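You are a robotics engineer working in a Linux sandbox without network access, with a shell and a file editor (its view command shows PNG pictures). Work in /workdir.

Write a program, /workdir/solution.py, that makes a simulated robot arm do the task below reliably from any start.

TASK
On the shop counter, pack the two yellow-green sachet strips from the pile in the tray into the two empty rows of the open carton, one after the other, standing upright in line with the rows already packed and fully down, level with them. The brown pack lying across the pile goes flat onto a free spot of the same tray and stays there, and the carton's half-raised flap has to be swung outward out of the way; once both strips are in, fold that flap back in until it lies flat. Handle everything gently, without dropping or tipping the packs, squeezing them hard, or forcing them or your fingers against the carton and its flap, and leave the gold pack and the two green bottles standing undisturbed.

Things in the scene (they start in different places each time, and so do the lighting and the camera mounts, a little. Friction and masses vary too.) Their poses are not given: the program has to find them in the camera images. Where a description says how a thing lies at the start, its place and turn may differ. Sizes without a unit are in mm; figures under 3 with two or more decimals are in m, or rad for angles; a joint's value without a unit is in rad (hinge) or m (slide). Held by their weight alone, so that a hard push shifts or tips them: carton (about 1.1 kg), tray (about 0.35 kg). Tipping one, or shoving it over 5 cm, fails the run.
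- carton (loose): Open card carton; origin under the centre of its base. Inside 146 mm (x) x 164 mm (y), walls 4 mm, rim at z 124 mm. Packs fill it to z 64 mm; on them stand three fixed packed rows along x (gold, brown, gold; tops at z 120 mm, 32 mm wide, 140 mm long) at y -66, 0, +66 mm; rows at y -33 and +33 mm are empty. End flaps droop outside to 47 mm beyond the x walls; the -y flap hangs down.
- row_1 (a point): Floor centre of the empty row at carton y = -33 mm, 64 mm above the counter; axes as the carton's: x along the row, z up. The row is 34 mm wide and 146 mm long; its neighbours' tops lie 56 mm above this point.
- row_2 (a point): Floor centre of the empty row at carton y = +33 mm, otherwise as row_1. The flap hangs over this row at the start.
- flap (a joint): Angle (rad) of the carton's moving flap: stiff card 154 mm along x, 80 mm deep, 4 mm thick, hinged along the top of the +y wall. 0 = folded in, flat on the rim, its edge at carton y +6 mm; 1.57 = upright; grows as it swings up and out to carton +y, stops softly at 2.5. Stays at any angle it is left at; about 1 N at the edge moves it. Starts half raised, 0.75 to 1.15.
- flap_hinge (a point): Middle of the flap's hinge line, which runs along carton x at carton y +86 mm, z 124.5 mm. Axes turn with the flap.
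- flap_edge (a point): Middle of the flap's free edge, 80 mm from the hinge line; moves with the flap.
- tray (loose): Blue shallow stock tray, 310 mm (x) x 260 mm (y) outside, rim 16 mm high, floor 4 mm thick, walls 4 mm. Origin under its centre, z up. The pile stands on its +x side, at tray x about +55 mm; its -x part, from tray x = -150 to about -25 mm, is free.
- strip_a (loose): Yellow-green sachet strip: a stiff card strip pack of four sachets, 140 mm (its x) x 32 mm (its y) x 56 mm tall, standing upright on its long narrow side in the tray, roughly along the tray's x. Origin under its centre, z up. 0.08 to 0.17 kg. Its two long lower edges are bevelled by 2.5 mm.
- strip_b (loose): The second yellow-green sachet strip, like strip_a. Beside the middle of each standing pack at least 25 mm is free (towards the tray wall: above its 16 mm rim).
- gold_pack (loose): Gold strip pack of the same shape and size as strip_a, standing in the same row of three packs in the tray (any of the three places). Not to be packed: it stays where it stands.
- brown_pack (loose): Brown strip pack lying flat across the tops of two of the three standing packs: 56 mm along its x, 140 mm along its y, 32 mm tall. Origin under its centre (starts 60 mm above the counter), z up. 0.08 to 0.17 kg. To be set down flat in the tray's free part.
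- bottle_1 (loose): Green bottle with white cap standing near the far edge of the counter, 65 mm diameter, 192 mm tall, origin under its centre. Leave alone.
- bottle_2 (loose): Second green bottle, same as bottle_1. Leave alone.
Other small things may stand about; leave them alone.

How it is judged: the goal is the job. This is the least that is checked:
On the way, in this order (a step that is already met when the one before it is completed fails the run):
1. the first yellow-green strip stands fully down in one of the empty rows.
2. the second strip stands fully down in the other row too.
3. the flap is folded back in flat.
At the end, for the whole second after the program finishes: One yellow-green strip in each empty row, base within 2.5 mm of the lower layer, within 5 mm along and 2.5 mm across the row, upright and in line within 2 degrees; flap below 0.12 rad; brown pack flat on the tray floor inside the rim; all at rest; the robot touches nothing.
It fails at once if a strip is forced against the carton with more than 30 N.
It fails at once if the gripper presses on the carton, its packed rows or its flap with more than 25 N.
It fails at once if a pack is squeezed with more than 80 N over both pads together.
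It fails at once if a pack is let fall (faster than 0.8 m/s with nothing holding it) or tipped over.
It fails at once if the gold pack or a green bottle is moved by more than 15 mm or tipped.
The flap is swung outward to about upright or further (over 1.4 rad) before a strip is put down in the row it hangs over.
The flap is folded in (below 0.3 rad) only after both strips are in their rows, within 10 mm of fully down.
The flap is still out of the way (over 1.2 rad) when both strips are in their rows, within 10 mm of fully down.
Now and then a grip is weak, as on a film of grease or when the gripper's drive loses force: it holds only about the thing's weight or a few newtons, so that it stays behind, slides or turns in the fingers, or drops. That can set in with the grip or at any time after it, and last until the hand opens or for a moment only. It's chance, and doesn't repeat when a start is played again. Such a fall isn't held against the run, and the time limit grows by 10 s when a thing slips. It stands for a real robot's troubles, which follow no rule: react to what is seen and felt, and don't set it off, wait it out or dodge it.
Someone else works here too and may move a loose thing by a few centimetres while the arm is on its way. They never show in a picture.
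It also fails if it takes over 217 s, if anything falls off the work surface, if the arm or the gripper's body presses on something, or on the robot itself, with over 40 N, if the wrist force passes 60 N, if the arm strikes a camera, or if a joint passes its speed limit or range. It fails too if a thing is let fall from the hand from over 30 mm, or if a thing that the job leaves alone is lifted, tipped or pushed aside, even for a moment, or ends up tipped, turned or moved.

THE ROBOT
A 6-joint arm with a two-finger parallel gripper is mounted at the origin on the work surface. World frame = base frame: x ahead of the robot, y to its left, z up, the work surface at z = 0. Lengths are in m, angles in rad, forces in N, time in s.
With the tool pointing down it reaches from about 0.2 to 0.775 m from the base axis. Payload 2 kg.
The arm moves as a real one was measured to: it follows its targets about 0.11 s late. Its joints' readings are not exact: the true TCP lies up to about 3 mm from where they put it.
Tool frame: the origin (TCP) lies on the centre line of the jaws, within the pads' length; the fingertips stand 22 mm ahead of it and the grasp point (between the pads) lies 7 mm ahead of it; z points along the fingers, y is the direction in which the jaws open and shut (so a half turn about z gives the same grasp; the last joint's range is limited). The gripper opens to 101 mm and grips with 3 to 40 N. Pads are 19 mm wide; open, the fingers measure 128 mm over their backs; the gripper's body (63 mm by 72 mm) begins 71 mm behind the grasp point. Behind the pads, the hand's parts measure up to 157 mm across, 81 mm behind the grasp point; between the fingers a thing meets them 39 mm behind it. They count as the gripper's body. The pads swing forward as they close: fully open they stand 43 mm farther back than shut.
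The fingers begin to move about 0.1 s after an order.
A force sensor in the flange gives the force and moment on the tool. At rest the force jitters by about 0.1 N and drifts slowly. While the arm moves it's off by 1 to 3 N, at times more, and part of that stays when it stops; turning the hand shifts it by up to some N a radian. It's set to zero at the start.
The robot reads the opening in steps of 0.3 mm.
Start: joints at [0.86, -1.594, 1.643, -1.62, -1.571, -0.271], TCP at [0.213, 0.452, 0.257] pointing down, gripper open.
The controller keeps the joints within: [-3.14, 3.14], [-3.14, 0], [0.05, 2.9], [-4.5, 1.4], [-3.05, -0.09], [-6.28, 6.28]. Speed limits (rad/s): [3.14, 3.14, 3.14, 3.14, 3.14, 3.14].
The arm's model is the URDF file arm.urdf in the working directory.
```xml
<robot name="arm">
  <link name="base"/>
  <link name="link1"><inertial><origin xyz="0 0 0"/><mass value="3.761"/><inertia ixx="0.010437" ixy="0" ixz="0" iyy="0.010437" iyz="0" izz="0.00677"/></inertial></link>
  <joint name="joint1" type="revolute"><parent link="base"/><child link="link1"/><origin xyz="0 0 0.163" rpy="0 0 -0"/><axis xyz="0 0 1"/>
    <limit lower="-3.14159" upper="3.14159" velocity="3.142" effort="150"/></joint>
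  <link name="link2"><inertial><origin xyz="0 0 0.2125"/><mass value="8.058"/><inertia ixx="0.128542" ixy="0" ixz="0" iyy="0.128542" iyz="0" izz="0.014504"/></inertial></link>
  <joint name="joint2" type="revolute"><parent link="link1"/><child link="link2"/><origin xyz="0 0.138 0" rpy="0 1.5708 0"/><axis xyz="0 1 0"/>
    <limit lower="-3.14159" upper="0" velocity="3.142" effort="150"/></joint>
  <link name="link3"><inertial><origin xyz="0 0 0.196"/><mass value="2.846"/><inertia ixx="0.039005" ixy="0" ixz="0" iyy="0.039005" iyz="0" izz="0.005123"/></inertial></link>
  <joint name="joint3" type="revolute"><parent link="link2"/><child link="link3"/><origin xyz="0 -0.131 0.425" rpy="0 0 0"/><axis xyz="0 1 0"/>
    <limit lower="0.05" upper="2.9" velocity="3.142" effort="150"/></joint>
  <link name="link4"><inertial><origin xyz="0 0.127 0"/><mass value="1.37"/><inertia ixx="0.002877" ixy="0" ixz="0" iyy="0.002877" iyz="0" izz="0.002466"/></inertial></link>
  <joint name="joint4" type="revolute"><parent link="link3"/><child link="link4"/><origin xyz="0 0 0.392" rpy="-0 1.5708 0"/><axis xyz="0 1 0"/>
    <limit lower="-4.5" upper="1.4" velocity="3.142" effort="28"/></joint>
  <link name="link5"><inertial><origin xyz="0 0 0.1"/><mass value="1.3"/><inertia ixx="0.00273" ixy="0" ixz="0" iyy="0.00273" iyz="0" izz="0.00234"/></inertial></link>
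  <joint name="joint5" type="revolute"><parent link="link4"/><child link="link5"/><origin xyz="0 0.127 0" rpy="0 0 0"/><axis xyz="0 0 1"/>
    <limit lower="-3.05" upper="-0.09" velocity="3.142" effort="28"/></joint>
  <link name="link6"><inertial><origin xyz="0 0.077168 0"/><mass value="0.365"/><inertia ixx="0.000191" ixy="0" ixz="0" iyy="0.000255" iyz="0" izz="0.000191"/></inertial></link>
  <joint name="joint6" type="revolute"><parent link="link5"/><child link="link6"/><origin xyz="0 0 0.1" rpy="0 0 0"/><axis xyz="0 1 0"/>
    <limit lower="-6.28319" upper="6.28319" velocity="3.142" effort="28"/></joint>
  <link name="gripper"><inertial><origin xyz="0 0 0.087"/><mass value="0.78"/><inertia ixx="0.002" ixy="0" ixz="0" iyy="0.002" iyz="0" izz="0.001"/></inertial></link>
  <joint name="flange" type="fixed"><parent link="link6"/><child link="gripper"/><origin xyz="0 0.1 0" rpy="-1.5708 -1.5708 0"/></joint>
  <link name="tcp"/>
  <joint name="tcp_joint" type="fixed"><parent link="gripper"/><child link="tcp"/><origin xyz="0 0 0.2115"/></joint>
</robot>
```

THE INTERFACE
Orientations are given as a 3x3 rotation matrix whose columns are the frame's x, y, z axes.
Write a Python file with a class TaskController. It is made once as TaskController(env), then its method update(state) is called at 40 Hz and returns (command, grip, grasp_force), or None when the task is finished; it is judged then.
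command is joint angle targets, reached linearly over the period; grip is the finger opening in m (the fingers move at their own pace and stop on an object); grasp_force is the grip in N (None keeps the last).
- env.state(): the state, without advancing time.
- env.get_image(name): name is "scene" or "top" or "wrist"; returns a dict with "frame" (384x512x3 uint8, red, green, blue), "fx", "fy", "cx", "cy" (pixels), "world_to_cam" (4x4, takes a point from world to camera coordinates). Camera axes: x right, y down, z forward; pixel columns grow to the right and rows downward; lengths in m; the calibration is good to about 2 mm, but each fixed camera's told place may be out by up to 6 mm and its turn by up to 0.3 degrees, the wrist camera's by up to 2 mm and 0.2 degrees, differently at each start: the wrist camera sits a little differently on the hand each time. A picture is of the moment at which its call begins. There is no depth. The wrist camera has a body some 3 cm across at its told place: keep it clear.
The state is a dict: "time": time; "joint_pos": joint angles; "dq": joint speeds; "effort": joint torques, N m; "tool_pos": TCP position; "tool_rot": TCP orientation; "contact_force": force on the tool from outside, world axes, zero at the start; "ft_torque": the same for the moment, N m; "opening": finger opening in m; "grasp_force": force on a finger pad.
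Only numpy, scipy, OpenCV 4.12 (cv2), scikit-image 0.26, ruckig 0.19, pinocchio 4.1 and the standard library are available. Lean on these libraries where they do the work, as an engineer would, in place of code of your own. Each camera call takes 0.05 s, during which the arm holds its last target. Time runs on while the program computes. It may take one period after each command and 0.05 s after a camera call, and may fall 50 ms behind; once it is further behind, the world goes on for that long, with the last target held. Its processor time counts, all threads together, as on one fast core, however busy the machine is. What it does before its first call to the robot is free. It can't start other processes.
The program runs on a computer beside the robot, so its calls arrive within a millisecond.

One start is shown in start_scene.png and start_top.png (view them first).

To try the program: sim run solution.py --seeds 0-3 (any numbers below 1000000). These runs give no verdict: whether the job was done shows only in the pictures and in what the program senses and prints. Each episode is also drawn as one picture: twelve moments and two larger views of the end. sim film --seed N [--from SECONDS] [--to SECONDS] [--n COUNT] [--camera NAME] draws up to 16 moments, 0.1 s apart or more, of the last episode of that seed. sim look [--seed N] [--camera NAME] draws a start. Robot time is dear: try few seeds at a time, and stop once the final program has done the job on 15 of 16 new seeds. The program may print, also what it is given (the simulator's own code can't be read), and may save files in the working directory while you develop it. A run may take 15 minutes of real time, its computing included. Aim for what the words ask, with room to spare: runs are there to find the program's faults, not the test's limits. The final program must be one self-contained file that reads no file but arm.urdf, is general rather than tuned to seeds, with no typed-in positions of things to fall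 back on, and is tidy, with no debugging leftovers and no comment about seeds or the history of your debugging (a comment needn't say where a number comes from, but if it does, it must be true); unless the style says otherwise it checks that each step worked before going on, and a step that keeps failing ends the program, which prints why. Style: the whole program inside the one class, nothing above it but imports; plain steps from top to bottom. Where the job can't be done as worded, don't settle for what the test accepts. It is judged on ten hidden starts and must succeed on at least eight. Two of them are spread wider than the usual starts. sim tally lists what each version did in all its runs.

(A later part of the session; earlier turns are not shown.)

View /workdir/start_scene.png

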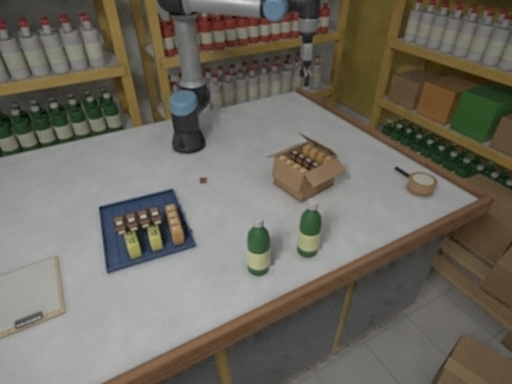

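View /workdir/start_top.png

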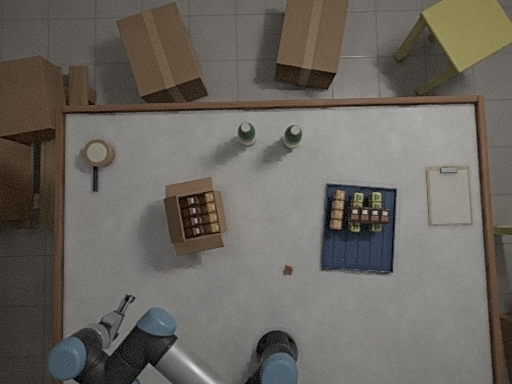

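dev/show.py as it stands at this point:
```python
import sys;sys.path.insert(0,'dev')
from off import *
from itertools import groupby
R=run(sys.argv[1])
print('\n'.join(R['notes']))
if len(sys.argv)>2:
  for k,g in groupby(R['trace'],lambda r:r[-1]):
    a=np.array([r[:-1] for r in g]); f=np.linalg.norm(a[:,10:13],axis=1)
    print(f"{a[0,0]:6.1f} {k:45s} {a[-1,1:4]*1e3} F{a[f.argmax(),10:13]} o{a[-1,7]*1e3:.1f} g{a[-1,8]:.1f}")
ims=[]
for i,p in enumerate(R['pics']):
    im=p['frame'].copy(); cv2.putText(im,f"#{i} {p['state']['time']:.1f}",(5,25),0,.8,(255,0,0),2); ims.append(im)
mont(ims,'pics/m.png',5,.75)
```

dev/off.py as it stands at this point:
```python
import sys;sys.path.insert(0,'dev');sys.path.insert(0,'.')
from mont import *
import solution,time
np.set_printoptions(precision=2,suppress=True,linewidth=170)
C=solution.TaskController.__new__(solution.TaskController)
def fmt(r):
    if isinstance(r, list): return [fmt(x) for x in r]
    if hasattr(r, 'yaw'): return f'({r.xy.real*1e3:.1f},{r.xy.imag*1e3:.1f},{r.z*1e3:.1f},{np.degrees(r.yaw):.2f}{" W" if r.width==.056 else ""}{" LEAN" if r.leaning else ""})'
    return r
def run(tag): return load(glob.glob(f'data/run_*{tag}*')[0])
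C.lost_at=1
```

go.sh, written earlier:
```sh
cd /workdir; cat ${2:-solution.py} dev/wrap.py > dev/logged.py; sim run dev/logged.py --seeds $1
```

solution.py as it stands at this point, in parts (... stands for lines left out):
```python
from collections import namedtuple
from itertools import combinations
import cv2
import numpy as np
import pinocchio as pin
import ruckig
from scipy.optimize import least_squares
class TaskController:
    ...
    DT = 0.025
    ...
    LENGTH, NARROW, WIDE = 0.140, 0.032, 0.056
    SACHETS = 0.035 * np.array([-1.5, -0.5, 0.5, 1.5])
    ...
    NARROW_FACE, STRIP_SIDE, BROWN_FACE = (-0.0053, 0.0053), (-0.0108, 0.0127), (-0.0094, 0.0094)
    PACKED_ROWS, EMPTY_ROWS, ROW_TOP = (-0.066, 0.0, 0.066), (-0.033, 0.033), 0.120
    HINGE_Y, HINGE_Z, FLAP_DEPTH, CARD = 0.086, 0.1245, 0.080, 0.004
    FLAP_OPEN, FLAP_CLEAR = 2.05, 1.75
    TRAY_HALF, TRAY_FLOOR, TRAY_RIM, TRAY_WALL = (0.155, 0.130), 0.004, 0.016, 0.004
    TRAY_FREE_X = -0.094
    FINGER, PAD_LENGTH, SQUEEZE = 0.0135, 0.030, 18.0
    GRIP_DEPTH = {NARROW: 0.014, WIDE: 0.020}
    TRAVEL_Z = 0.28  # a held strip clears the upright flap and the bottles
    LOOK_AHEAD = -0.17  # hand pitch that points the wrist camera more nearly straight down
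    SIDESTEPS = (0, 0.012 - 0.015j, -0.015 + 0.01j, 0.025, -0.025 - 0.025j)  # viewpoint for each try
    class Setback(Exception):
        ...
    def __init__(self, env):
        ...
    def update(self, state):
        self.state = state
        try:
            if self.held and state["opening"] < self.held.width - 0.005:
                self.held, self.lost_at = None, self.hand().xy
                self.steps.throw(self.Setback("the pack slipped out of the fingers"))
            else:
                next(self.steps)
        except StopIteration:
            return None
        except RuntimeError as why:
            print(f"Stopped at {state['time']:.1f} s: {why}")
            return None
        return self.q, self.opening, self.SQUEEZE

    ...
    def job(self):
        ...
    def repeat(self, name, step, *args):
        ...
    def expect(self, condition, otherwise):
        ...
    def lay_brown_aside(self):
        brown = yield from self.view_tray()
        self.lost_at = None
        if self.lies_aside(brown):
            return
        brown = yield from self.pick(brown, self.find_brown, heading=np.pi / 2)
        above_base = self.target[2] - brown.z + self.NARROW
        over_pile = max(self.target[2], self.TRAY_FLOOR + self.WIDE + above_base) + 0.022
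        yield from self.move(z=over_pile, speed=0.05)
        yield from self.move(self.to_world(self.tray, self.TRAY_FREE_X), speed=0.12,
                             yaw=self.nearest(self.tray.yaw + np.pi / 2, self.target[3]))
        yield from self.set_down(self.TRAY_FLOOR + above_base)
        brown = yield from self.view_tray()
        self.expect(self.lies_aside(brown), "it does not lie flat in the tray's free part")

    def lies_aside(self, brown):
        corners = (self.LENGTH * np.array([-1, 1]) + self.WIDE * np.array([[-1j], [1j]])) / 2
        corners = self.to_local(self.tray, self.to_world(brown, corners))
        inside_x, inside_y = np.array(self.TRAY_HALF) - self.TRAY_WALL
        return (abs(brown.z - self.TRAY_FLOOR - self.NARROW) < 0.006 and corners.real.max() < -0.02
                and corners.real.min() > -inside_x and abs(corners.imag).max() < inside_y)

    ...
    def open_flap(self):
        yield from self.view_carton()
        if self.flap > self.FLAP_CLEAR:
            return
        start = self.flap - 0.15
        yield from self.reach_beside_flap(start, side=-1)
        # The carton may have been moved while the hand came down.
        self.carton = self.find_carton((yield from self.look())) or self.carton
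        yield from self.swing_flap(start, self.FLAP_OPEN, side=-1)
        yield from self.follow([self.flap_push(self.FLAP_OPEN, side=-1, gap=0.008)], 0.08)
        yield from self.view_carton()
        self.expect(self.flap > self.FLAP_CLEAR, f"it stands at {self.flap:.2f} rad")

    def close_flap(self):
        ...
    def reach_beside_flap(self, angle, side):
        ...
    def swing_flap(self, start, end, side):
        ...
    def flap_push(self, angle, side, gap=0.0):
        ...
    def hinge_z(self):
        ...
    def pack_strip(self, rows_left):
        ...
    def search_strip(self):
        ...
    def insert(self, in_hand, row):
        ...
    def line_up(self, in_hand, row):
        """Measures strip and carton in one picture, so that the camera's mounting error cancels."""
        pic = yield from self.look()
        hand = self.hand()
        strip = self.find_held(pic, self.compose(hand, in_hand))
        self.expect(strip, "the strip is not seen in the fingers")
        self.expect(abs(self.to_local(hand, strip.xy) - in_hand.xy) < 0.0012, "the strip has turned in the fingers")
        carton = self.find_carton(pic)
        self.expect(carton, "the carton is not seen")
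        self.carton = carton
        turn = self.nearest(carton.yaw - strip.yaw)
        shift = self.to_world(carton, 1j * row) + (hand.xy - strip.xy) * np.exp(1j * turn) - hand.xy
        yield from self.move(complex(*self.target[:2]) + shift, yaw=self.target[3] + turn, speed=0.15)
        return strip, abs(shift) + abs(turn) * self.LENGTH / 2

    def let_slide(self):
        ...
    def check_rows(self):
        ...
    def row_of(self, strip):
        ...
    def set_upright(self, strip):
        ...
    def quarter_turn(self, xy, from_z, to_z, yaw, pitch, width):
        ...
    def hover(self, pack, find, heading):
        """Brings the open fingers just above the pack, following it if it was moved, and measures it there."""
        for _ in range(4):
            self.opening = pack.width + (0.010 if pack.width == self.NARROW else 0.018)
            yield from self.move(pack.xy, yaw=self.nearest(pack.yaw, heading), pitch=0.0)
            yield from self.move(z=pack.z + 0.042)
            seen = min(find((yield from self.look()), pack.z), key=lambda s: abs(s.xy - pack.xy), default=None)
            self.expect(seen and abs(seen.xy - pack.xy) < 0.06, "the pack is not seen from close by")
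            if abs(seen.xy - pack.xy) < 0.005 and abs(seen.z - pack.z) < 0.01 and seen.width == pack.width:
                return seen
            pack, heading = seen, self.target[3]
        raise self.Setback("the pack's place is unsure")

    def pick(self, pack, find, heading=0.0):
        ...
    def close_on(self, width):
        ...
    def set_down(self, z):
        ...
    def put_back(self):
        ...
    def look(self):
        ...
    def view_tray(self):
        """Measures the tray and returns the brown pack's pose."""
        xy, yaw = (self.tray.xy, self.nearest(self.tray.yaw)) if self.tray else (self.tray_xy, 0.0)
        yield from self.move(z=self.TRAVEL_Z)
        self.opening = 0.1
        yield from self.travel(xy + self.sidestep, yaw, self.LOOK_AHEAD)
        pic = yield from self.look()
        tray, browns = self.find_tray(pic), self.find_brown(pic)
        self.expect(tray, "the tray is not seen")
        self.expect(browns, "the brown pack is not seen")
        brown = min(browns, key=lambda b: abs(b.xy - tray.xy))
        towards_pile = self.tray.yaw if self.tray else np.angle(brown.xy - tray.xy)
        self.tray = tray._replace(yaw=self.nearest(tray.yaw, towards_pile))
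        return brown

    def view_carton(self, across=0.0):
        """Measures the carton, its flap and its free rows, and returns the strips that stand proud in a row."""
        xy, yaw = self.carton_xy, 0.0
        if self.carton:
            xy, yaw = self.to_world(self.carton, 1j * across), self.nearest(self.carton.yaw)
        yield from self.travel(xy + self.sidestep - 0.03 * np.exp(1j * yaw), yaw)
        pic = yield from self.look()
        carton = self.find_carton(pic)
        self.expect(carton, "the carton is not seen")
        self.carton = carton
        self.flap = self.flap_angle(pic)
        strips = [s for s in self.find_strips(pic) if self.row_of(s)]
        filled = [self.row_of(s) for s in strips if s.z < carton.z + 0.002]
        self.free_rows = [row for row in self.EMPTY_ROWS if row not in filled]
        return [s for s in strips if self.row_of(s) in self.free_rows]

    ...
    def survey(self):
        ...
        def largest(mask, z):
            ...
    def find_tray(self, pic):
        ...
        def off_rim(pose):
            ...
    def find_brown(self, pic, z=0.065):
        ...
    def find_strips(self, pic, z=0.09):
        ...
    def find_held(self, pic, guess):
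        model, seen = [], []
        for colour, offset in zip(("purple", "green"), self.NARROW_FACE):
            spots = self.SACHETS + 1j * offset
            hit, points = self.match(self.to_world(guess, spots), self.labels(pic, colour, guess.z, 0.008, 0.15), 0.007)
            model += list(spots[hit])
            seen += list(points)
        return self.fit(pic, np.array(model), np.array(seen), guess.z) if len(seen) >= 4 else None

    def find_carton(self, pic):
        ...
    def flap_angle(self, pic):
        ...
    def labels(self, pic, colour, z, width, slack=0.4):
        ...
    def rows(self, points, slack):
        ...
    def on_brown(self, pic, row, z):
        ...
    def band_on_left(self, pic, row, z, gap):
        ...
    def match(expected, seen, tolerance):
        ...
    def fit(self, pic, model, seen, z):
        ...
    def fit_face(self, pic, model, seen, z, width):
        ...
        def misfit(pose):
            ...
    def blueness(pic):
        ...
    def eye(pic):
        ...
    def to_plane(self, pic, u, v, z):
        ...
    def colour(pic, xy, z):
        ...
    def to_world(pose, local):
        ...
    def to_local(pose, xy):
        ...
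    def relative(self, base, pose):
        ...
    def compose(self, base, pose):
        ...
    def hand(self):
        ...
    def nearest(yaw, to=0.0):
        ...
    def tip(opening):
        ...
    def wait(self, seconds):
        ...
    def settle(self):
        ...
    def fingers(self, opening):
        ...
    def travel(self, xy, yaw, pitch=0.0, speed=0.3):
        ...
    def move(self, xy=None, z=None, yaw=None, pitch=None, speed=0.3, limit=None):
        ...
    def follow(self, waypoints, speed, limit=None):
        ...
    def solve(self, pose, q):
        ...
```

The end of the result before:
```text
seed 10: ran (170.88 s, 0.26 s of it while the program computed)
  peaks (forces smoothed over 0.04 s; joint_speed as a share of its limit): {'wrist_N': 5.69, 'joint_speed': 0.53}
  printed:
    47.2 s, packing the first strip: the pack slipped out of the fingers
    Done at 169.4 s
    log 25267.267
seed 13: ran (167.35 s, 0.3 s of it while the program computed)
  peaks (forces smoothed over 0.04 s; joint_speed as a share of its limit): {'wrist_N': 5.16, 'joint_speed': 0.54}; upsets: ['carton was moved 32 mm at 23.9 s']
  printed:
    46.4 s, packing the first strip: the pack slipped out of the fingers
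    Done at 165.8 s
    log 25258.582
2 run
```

```bash
cd /workdir; sim film --seed 10 --from 70 --to 106 --n 16; python dev/show.py 25267.267; ls -t pics | head -4
```

View /workdir/pics/m.png

```text
picture: /workdir/pics/part_2_10.png
4.0 #1 find_tray (634.5,-150.6,0.0,8.39)
4.0 #1 find_brown ['(687.8,-150.5,92.3,96.65 W)']
7.0 #2 find_brown ['(686.0,-152.7,92.6,96.67 W)']
23.5 #3 find_tray (633.9,-150.3,0.0,8.32)
23.5 #3 find_brown ['(541.4,-163.4,36.4,98.62 W)']
25.6 #4 find_carton (506.1,171.1,119.9,-7.63)
25.6 #4 flap_angle 0.85
25.6 #4 find_strips []
28.5 #5 find_carton (507.0,171.2,121.7,-7.53)
34.1 #6 find_carton (506.4,171.0,120.2,-7.52)
34.1 #6 flap_angle 2.04
34.1 #6 find_strips []
36.3 #7 find_strips ['(679.6,-53.0,60.6,5.78)', '(688.8,-115.5,61.1,8.87)']
38.8 #8 find_strips ['(681.1,-53.9,60.8,5.89)']
43.1 #9 find_held (681.4,-52.3,61.0,5.93) in hand (0.3,1.6,-4.6,0.04)
48.7 #10 find_carton (506.1,170.9,120.7,-7.47)
48.7 #10 flap_angle 2.0300000000000002
48.7 #10 find_strips ['(497.0,106.2,154.1,173.20 W)']
49.9 #11 find_strips ['(496.3,106.1,154.2,173.21 W)']
51.9 #12 find_strips ['(496.8,106.2,154.3,173.05 W)']
73.1 #13 find_strips ['(102.2,-495.3,32.5,-123.30 W)']
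105.5 #14 find_strips ['(169.9,-488.6,56.1,146.92)']
109.8 #15 find_held (171.1,-487.1,56.0,146.98) in hand (0.2,2.0,-4.8,180.06)
116.7 #16 find_held (502.4,140.0,196.8,172.67) in hand (0.4,1.9,-4.5,180.15)
116.7 #16 find_carton (506.6,170.7,121.1,-7.38)
117.3 #17 find_held (502.3,138.0,196.8,172.60) in hand (0.4,2.0,-4.5,180.12)
117.3 #17 find_carton (506.5,170.5,121.1,-7.40)
127.8 #18 find_carton (506.1,171.0,120.2,-7.51)
127.8 #18 flap_angle 2.0300000000000002
127.8 #18 find_strips ['(502.7,137.9,120.2,172.67)']
131.2 #19 find_strips []
134.3 #20 find_strips ['(688.8,-115.4,60.5,8.79)']
136.6 #21 find_strips ['(689.8,-116.4,60.7,8.73)']
140.9 #22 find_held (690.0,-114.8,61.2,8.75) in hand (0.3,1.6,-4.3,0.02)
146.2 #23 find_held (511.0,205.2,196.3,-7.48) in hand (0.4,1.6,-4.2,0.03)
146.2 #23 find_carton (507.5,170.9,121.4,-7.52)
146.8 #24 find_held (511.7,203.7,196.2,-7.45) in hand (0.4,1.6,-4.3,0.09)
146.8 #24 find_carton (507.3,170.5,120.4,-7.52)
157.4 #25 find_carton (506.4,170.9,120.0,-7.59)
157.4 #25 flap_angle 2.04
157.4 #25 find_strips ['(510.8,203.7,120.0,-7.54)', '(502.7,137.9,119.4,172.63)']
158.0 #26 find_carton (506.4,171.0,120.2,-7.53)
158.0 #26 flap_angle 2.0300000000000002
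158.0 #26 find_strips ['(510.8,203.8,120.1,-7.53)', '(502.7,137.9,119.1,172.63)']
169.4 #27 find_carton (505.9,171.2,119.9,-7.61)
169.4 #27 flap_angle 0.01
169.4 #27 find_strips ['(502.2,138.2,119.8,172.60)']
m.png
part_2_10.png
film_38_13.png
film_38_10.png
```

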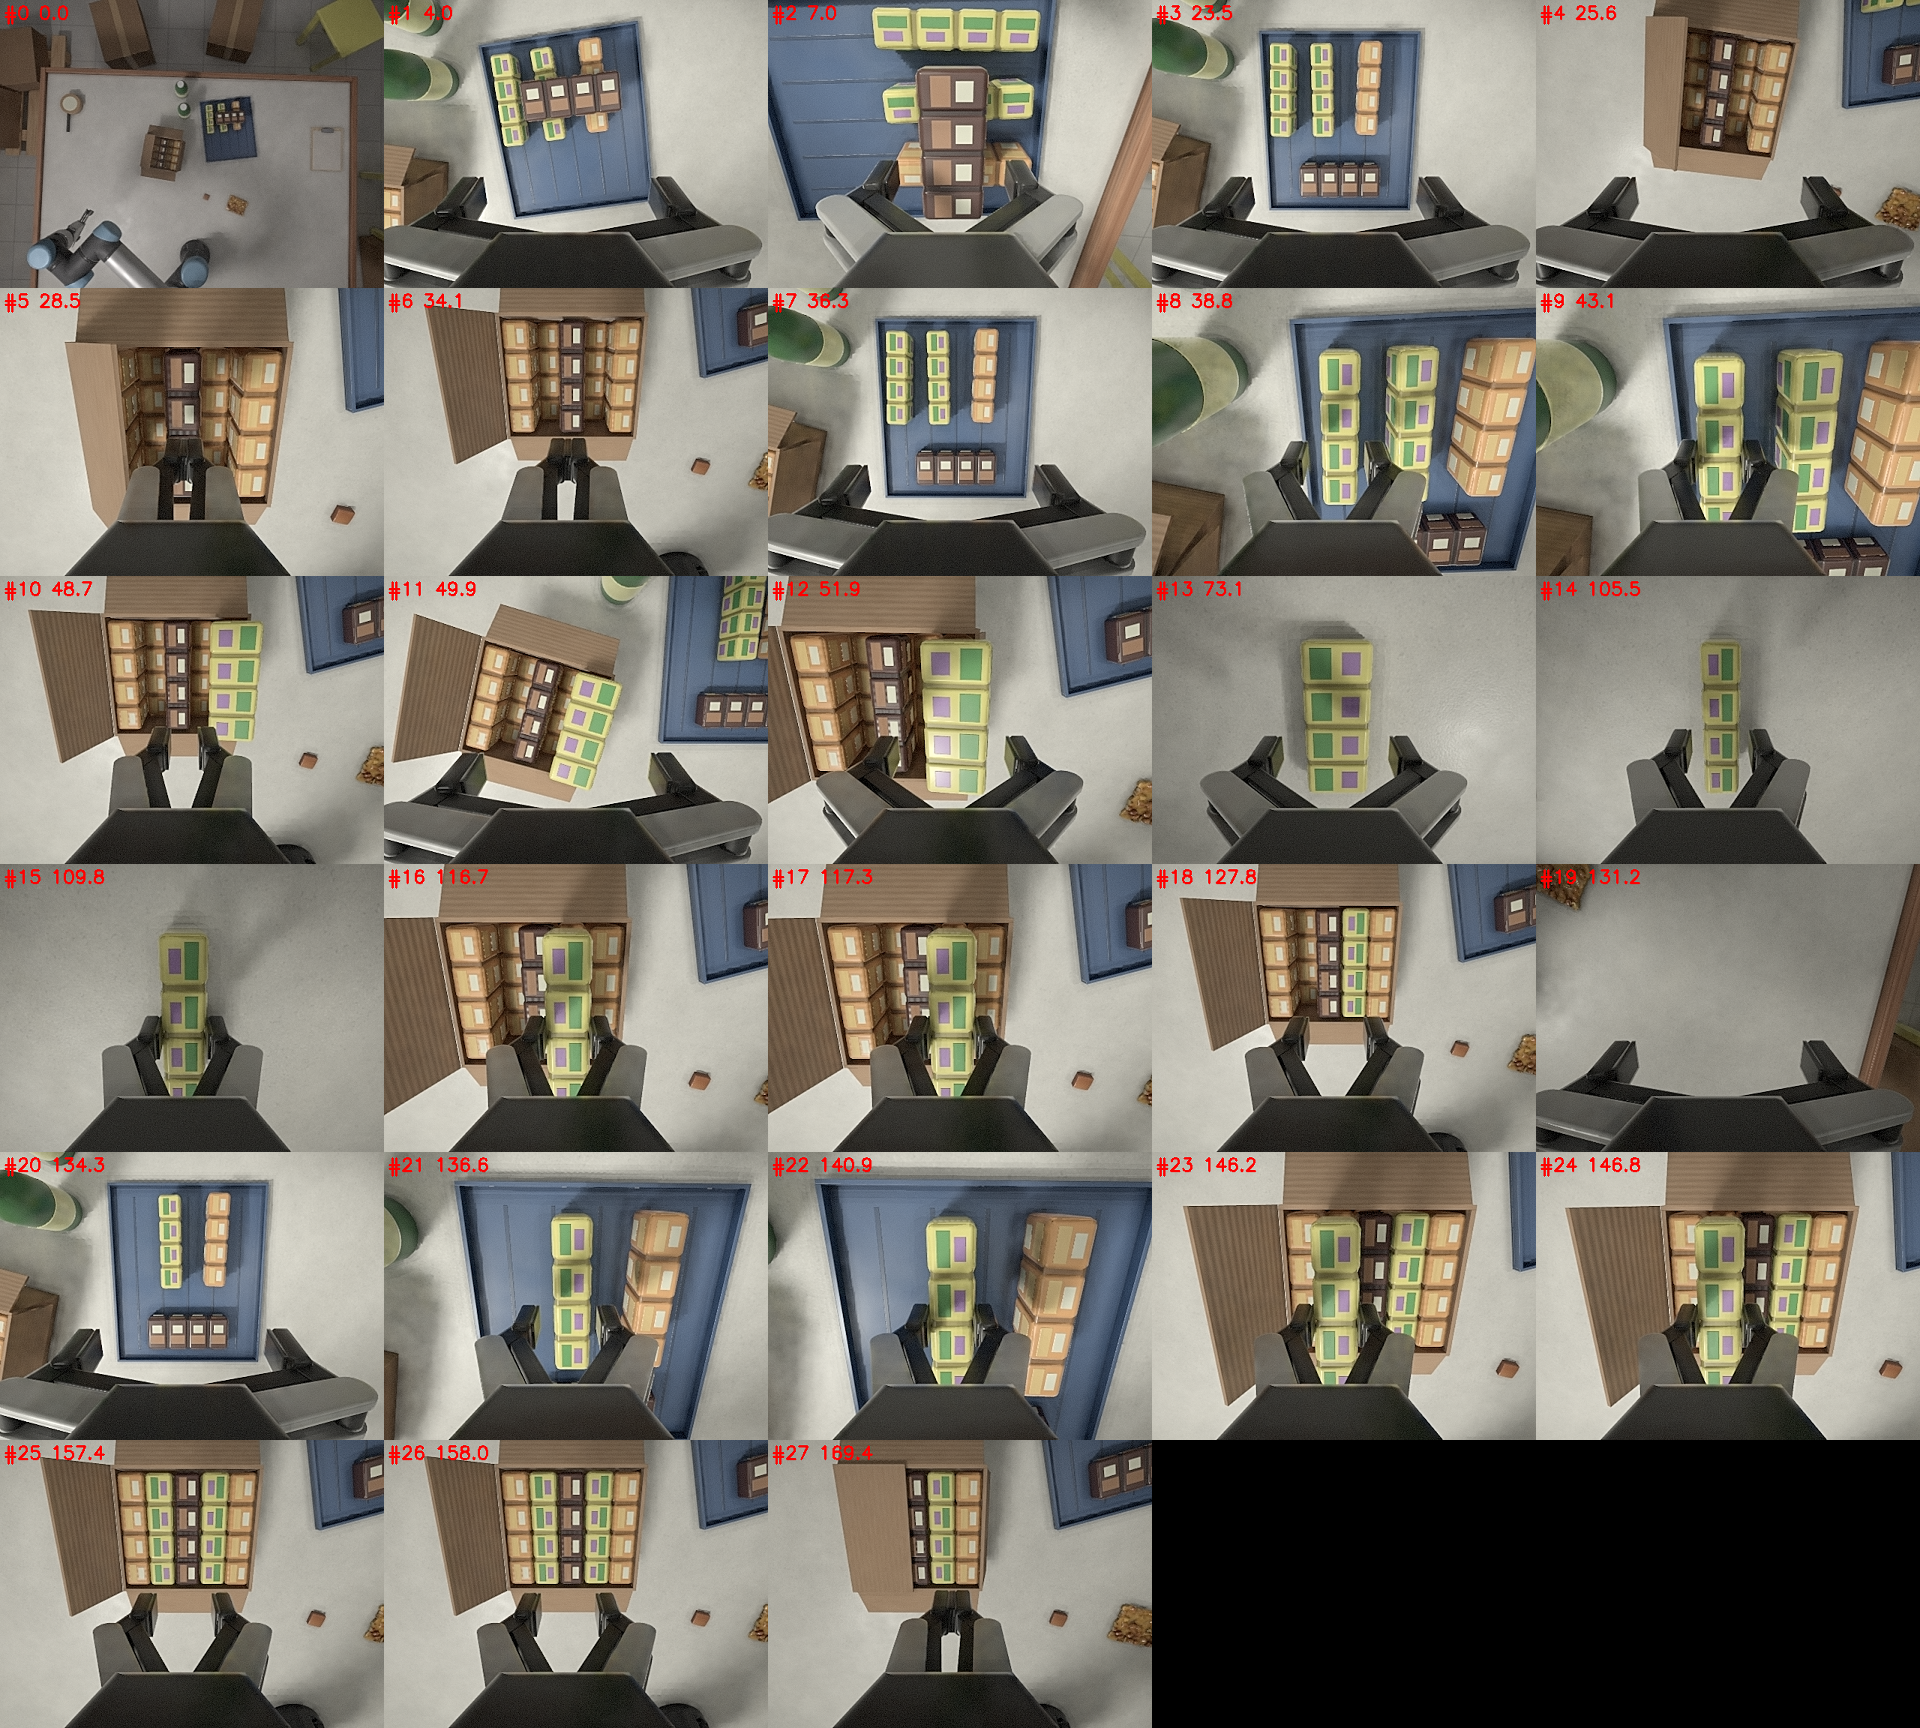

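```bash
cd /workdir; python - <<'E'
s=open('solution.py').read()
def rep(a,b):
    global s
    assert a in s,a
    s=s.replace(a,b)
rep("        except RuntimeError as why:","        except (RuntimeError, self.Setback) as why:")
rep('''        return (abs(brown.z - self.TRAY_FLOOR - self.NARROW) < 0.006 and corners.real.max() < -0.02
                and corners.real.min() > -inside_x and abs(corners.imag).max() < inside_y)''',
'''        return (abs(brown.z - self.TRAY_FLOOR - self.NARROW) < 0.006
                and abs(corners.real).max() < inside_x and abs(corners.imag).max() < inside_y)''')
rep('"it does not lie flat in the tray\'s free part"','"it does not lie flat on the tray\'s floor"')
s=s.replace("find_held","find_strip_near")
rep('''    def find_strip_near(self, pic, guess):
''','''    def find_strip_near(self, pic, guess):
        """An upright strip within a few mm of a guess, even if fingers or glare hide some of its labels."""
''')
rep('''        return self.fit(pic, np.array(model), np.array(seen), guess.z) if len(seen) >= 4 else None
''','''        if len(seen) < 4:
            return None
        return self.fit(pic, np.array(model), np.array(seen), guess.z)._replace(width=self.NARROW)
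''')
rep('''            seen = min(find((yield from self.look()), pack.z), key=lambda s: abs(s.xy - pack.xy), default=None)
            self.expect(seen and abs(seen.xy - pack.xy) < 0.06, "the pack is not seen from close by")
''','''            pic = yield from self.look()
            nearby = [s for s in find(pic, pack.z) if abs(s.xy - pack.xy) < 0.05]
            seen = min(nearby, key=lambda s: abs(s.xy - pack.xy), default=None)
            if not seen and pack.width == self.NARROW:
                seen = self.find_strip_near(pic, pack)
            self.expect(seen, "the pack is not seen from close by")
''')
rep('''        strips = [s for s in self.find_strips(pic) if self.row_of(s)]
        filled''','''        guesses = [self.compose(carton, self.Pose(1j * row, 0.0, yaw)) for row in self.EMPTY_ROWS for yaw in (0, np.pi)]
        strips = [s for s in (self.find_strip_near(pic, guess) for guess in guesses) if s and self.row_of(s)]
        filled''')
open('solution.py','w').write(s)
E
python - <<'E'
import sys;sys.path.insert(0,'dev')
from off import *
n=0;dz=[];T=[]
for f in sorted(glob.glob('data/run_2[3-5]*')):
    for i,p in enumerate(load(f)['pics']):
        if p['where'][1]!='view_carton': continue
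        C.carton=None; c=C.find_carton(p)
        if not c: continue
        C.carton=c; a={C.row_of(s) for s in C.find_strips(p)}-{None}; t=time.time()
        g=[C.compose(c,C.Pose(1j*r,0.,y)) for r in C.EMPTY_ROWS for y in (0,np.pi)]
        S=[s for s in (C.find_strip_near(p,x) for x in g) if s and C.row_of(s)]; T.append(time.time()-t); n+=1
        dz+=[(s.z-c.z)*1e3 for s in S]
        if sorted(C.row_of(s) for s in S)!=sorted(a): print(f,i,a,fmt(S))
print(n,np.percentile(dz,[0,5,50,95,100]),max(T))
E
cat > dev/bdrop.py <<'E'

_B0 = TaskController
class TaskController(_B0):
    fall_at=None
    def job(self):
        self.tray_xy, self.carton_xy, self.bare_xy = self.survey()
        yield from self.repeat("brown", self.lay_brown_aside)
        print('brown done')
    def update(self,st):
        r=super().update(st)
        if self.held and self.fall_at is None:
            rng=np.random.default_rng(int(abs(self.tray_xy)*1e6)); d=rng.uniform(.9,2.4); print('delay',round(d,2))
            self.fall_at=st['time']+d
        if r and self.fall_at and 0<st['time']-self.fall_at<.2: return r[0],.0565,r[2]
        return r
E
cat solution.py dev/bdrop.py > dev/d.py; sh dev/go.sh 14-19 dev/d.py | grep -v drawn | tee /tmp/o; python - <<'E'
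import sys;sys.path.insert(0,'dev')
from off import *
ims=[]
for l in open('/tmp/o'):
    if ' log ' in l: R=run(l.split()[1]); ims+=[R['pics'][3]['frame'],R['pics'][-1]['frame']]
mont(ims,'pics/m.png',4,.9)
E
```

View /workdir/pics/m.png

```text
126 [-1.11 -0.74  0.1   0.98  1.25] 0.29767799377441406
seed 14: ran (60.78 s, 0.73 s of it while the program computed)
  peaks (forces smoothed over 0.04 s; joint_speed as a share of its limit): {'wrist_N': 2.35, 'joint_speed': 0.52}
  printed:
    delay 1.59
    14.3 s, brown: the pack slipped out of the fingers
    25.6 s, brown: the fingers did not close on the pack
    36.9 s, brown: the fingers did not close on the pack
    48.2 s, brown: the fingers did not close on the pack
    59.5 s, brown: the fingers did not close on the pack
    Stopped at 59.5 s: brown failed 5 times
    log 25979.405
seed 15: ran (18.52 s, 0.2 s of it while the program computed)
  peaks (forces smoothed over 0.04 s; joint_speed as a share of its limit): {'wrist_N': 2.63, 'joint_speed': 0.51}
  printed:
    delay 1.94
    14.2 s, brown: the pack slipped out of the fingers
    brown done
    log 25914.624
seed 16: ran (34.93 s, 0.53 s of it while the program computed)
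  peaks (forces smoothed over 0.04 s; joint_speed as a share of its limit): {'wrist_N': 4.74, 'joint_speed': 0.54}
  printed:
    delay 0.97
    12.1 s, brown: the pack slipped out of the fingers
    brown done
    log 25945.800
seed 17: ran (18.84 s, 0.29 s of it while the program computed)
  peaks (forces smoothed over 0.04 s; joint_speed as a share of its limit): {'wrist_N': 2.66, 'joint_speed': 0.51}
  printed:
    delay 1.91
    14.5 s, brown: the pack slipped out of the fingers
    brown done
    log 25916.551
seed 18: ran (58.75 s, 0.5 s of it while the program computed)
  peaks (forces smoothed over 0.04 s; joint_speed as a share of its limit): {'wrist_N': 2.96, 'joint_speed': 0.55}
  printed:
    delay 1.38
    12.8 s, brown: the pack slipped out of the fingers
    23.9 s, brown: the fingers did not close on the pack
    35.0 s, brown: the fingers did not close on the pack
    46.3 s, brown: the fingers did not close on the pack
    57.5 s, brown: the fingers did not close on the pack
    Stopped at 57.5 s: brown failed 5 times
    log 26016.065
seed 19: ran (19.97 s, 0.35 s of it while the program computed)
  peaks (forces smoothed over 0.04 s; joint_speed as a share of its limit): {'wrist_N': 3.34, 'joint_speed': 0.55}
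  printed:
    delay 1.35
    12.4 s, brown: the pack slipped out of the fingers
    15.3 s, brown: the brown pack is not seen
    16.4 s, brown: the brown pack is not seen
    17.5 s, brown: the brown pack is not seen
    18.6 s, brown: the brown pack is not seen
    Stopped at 18.6 s: brown failed 5 times
    log 25954.865
6 run
```

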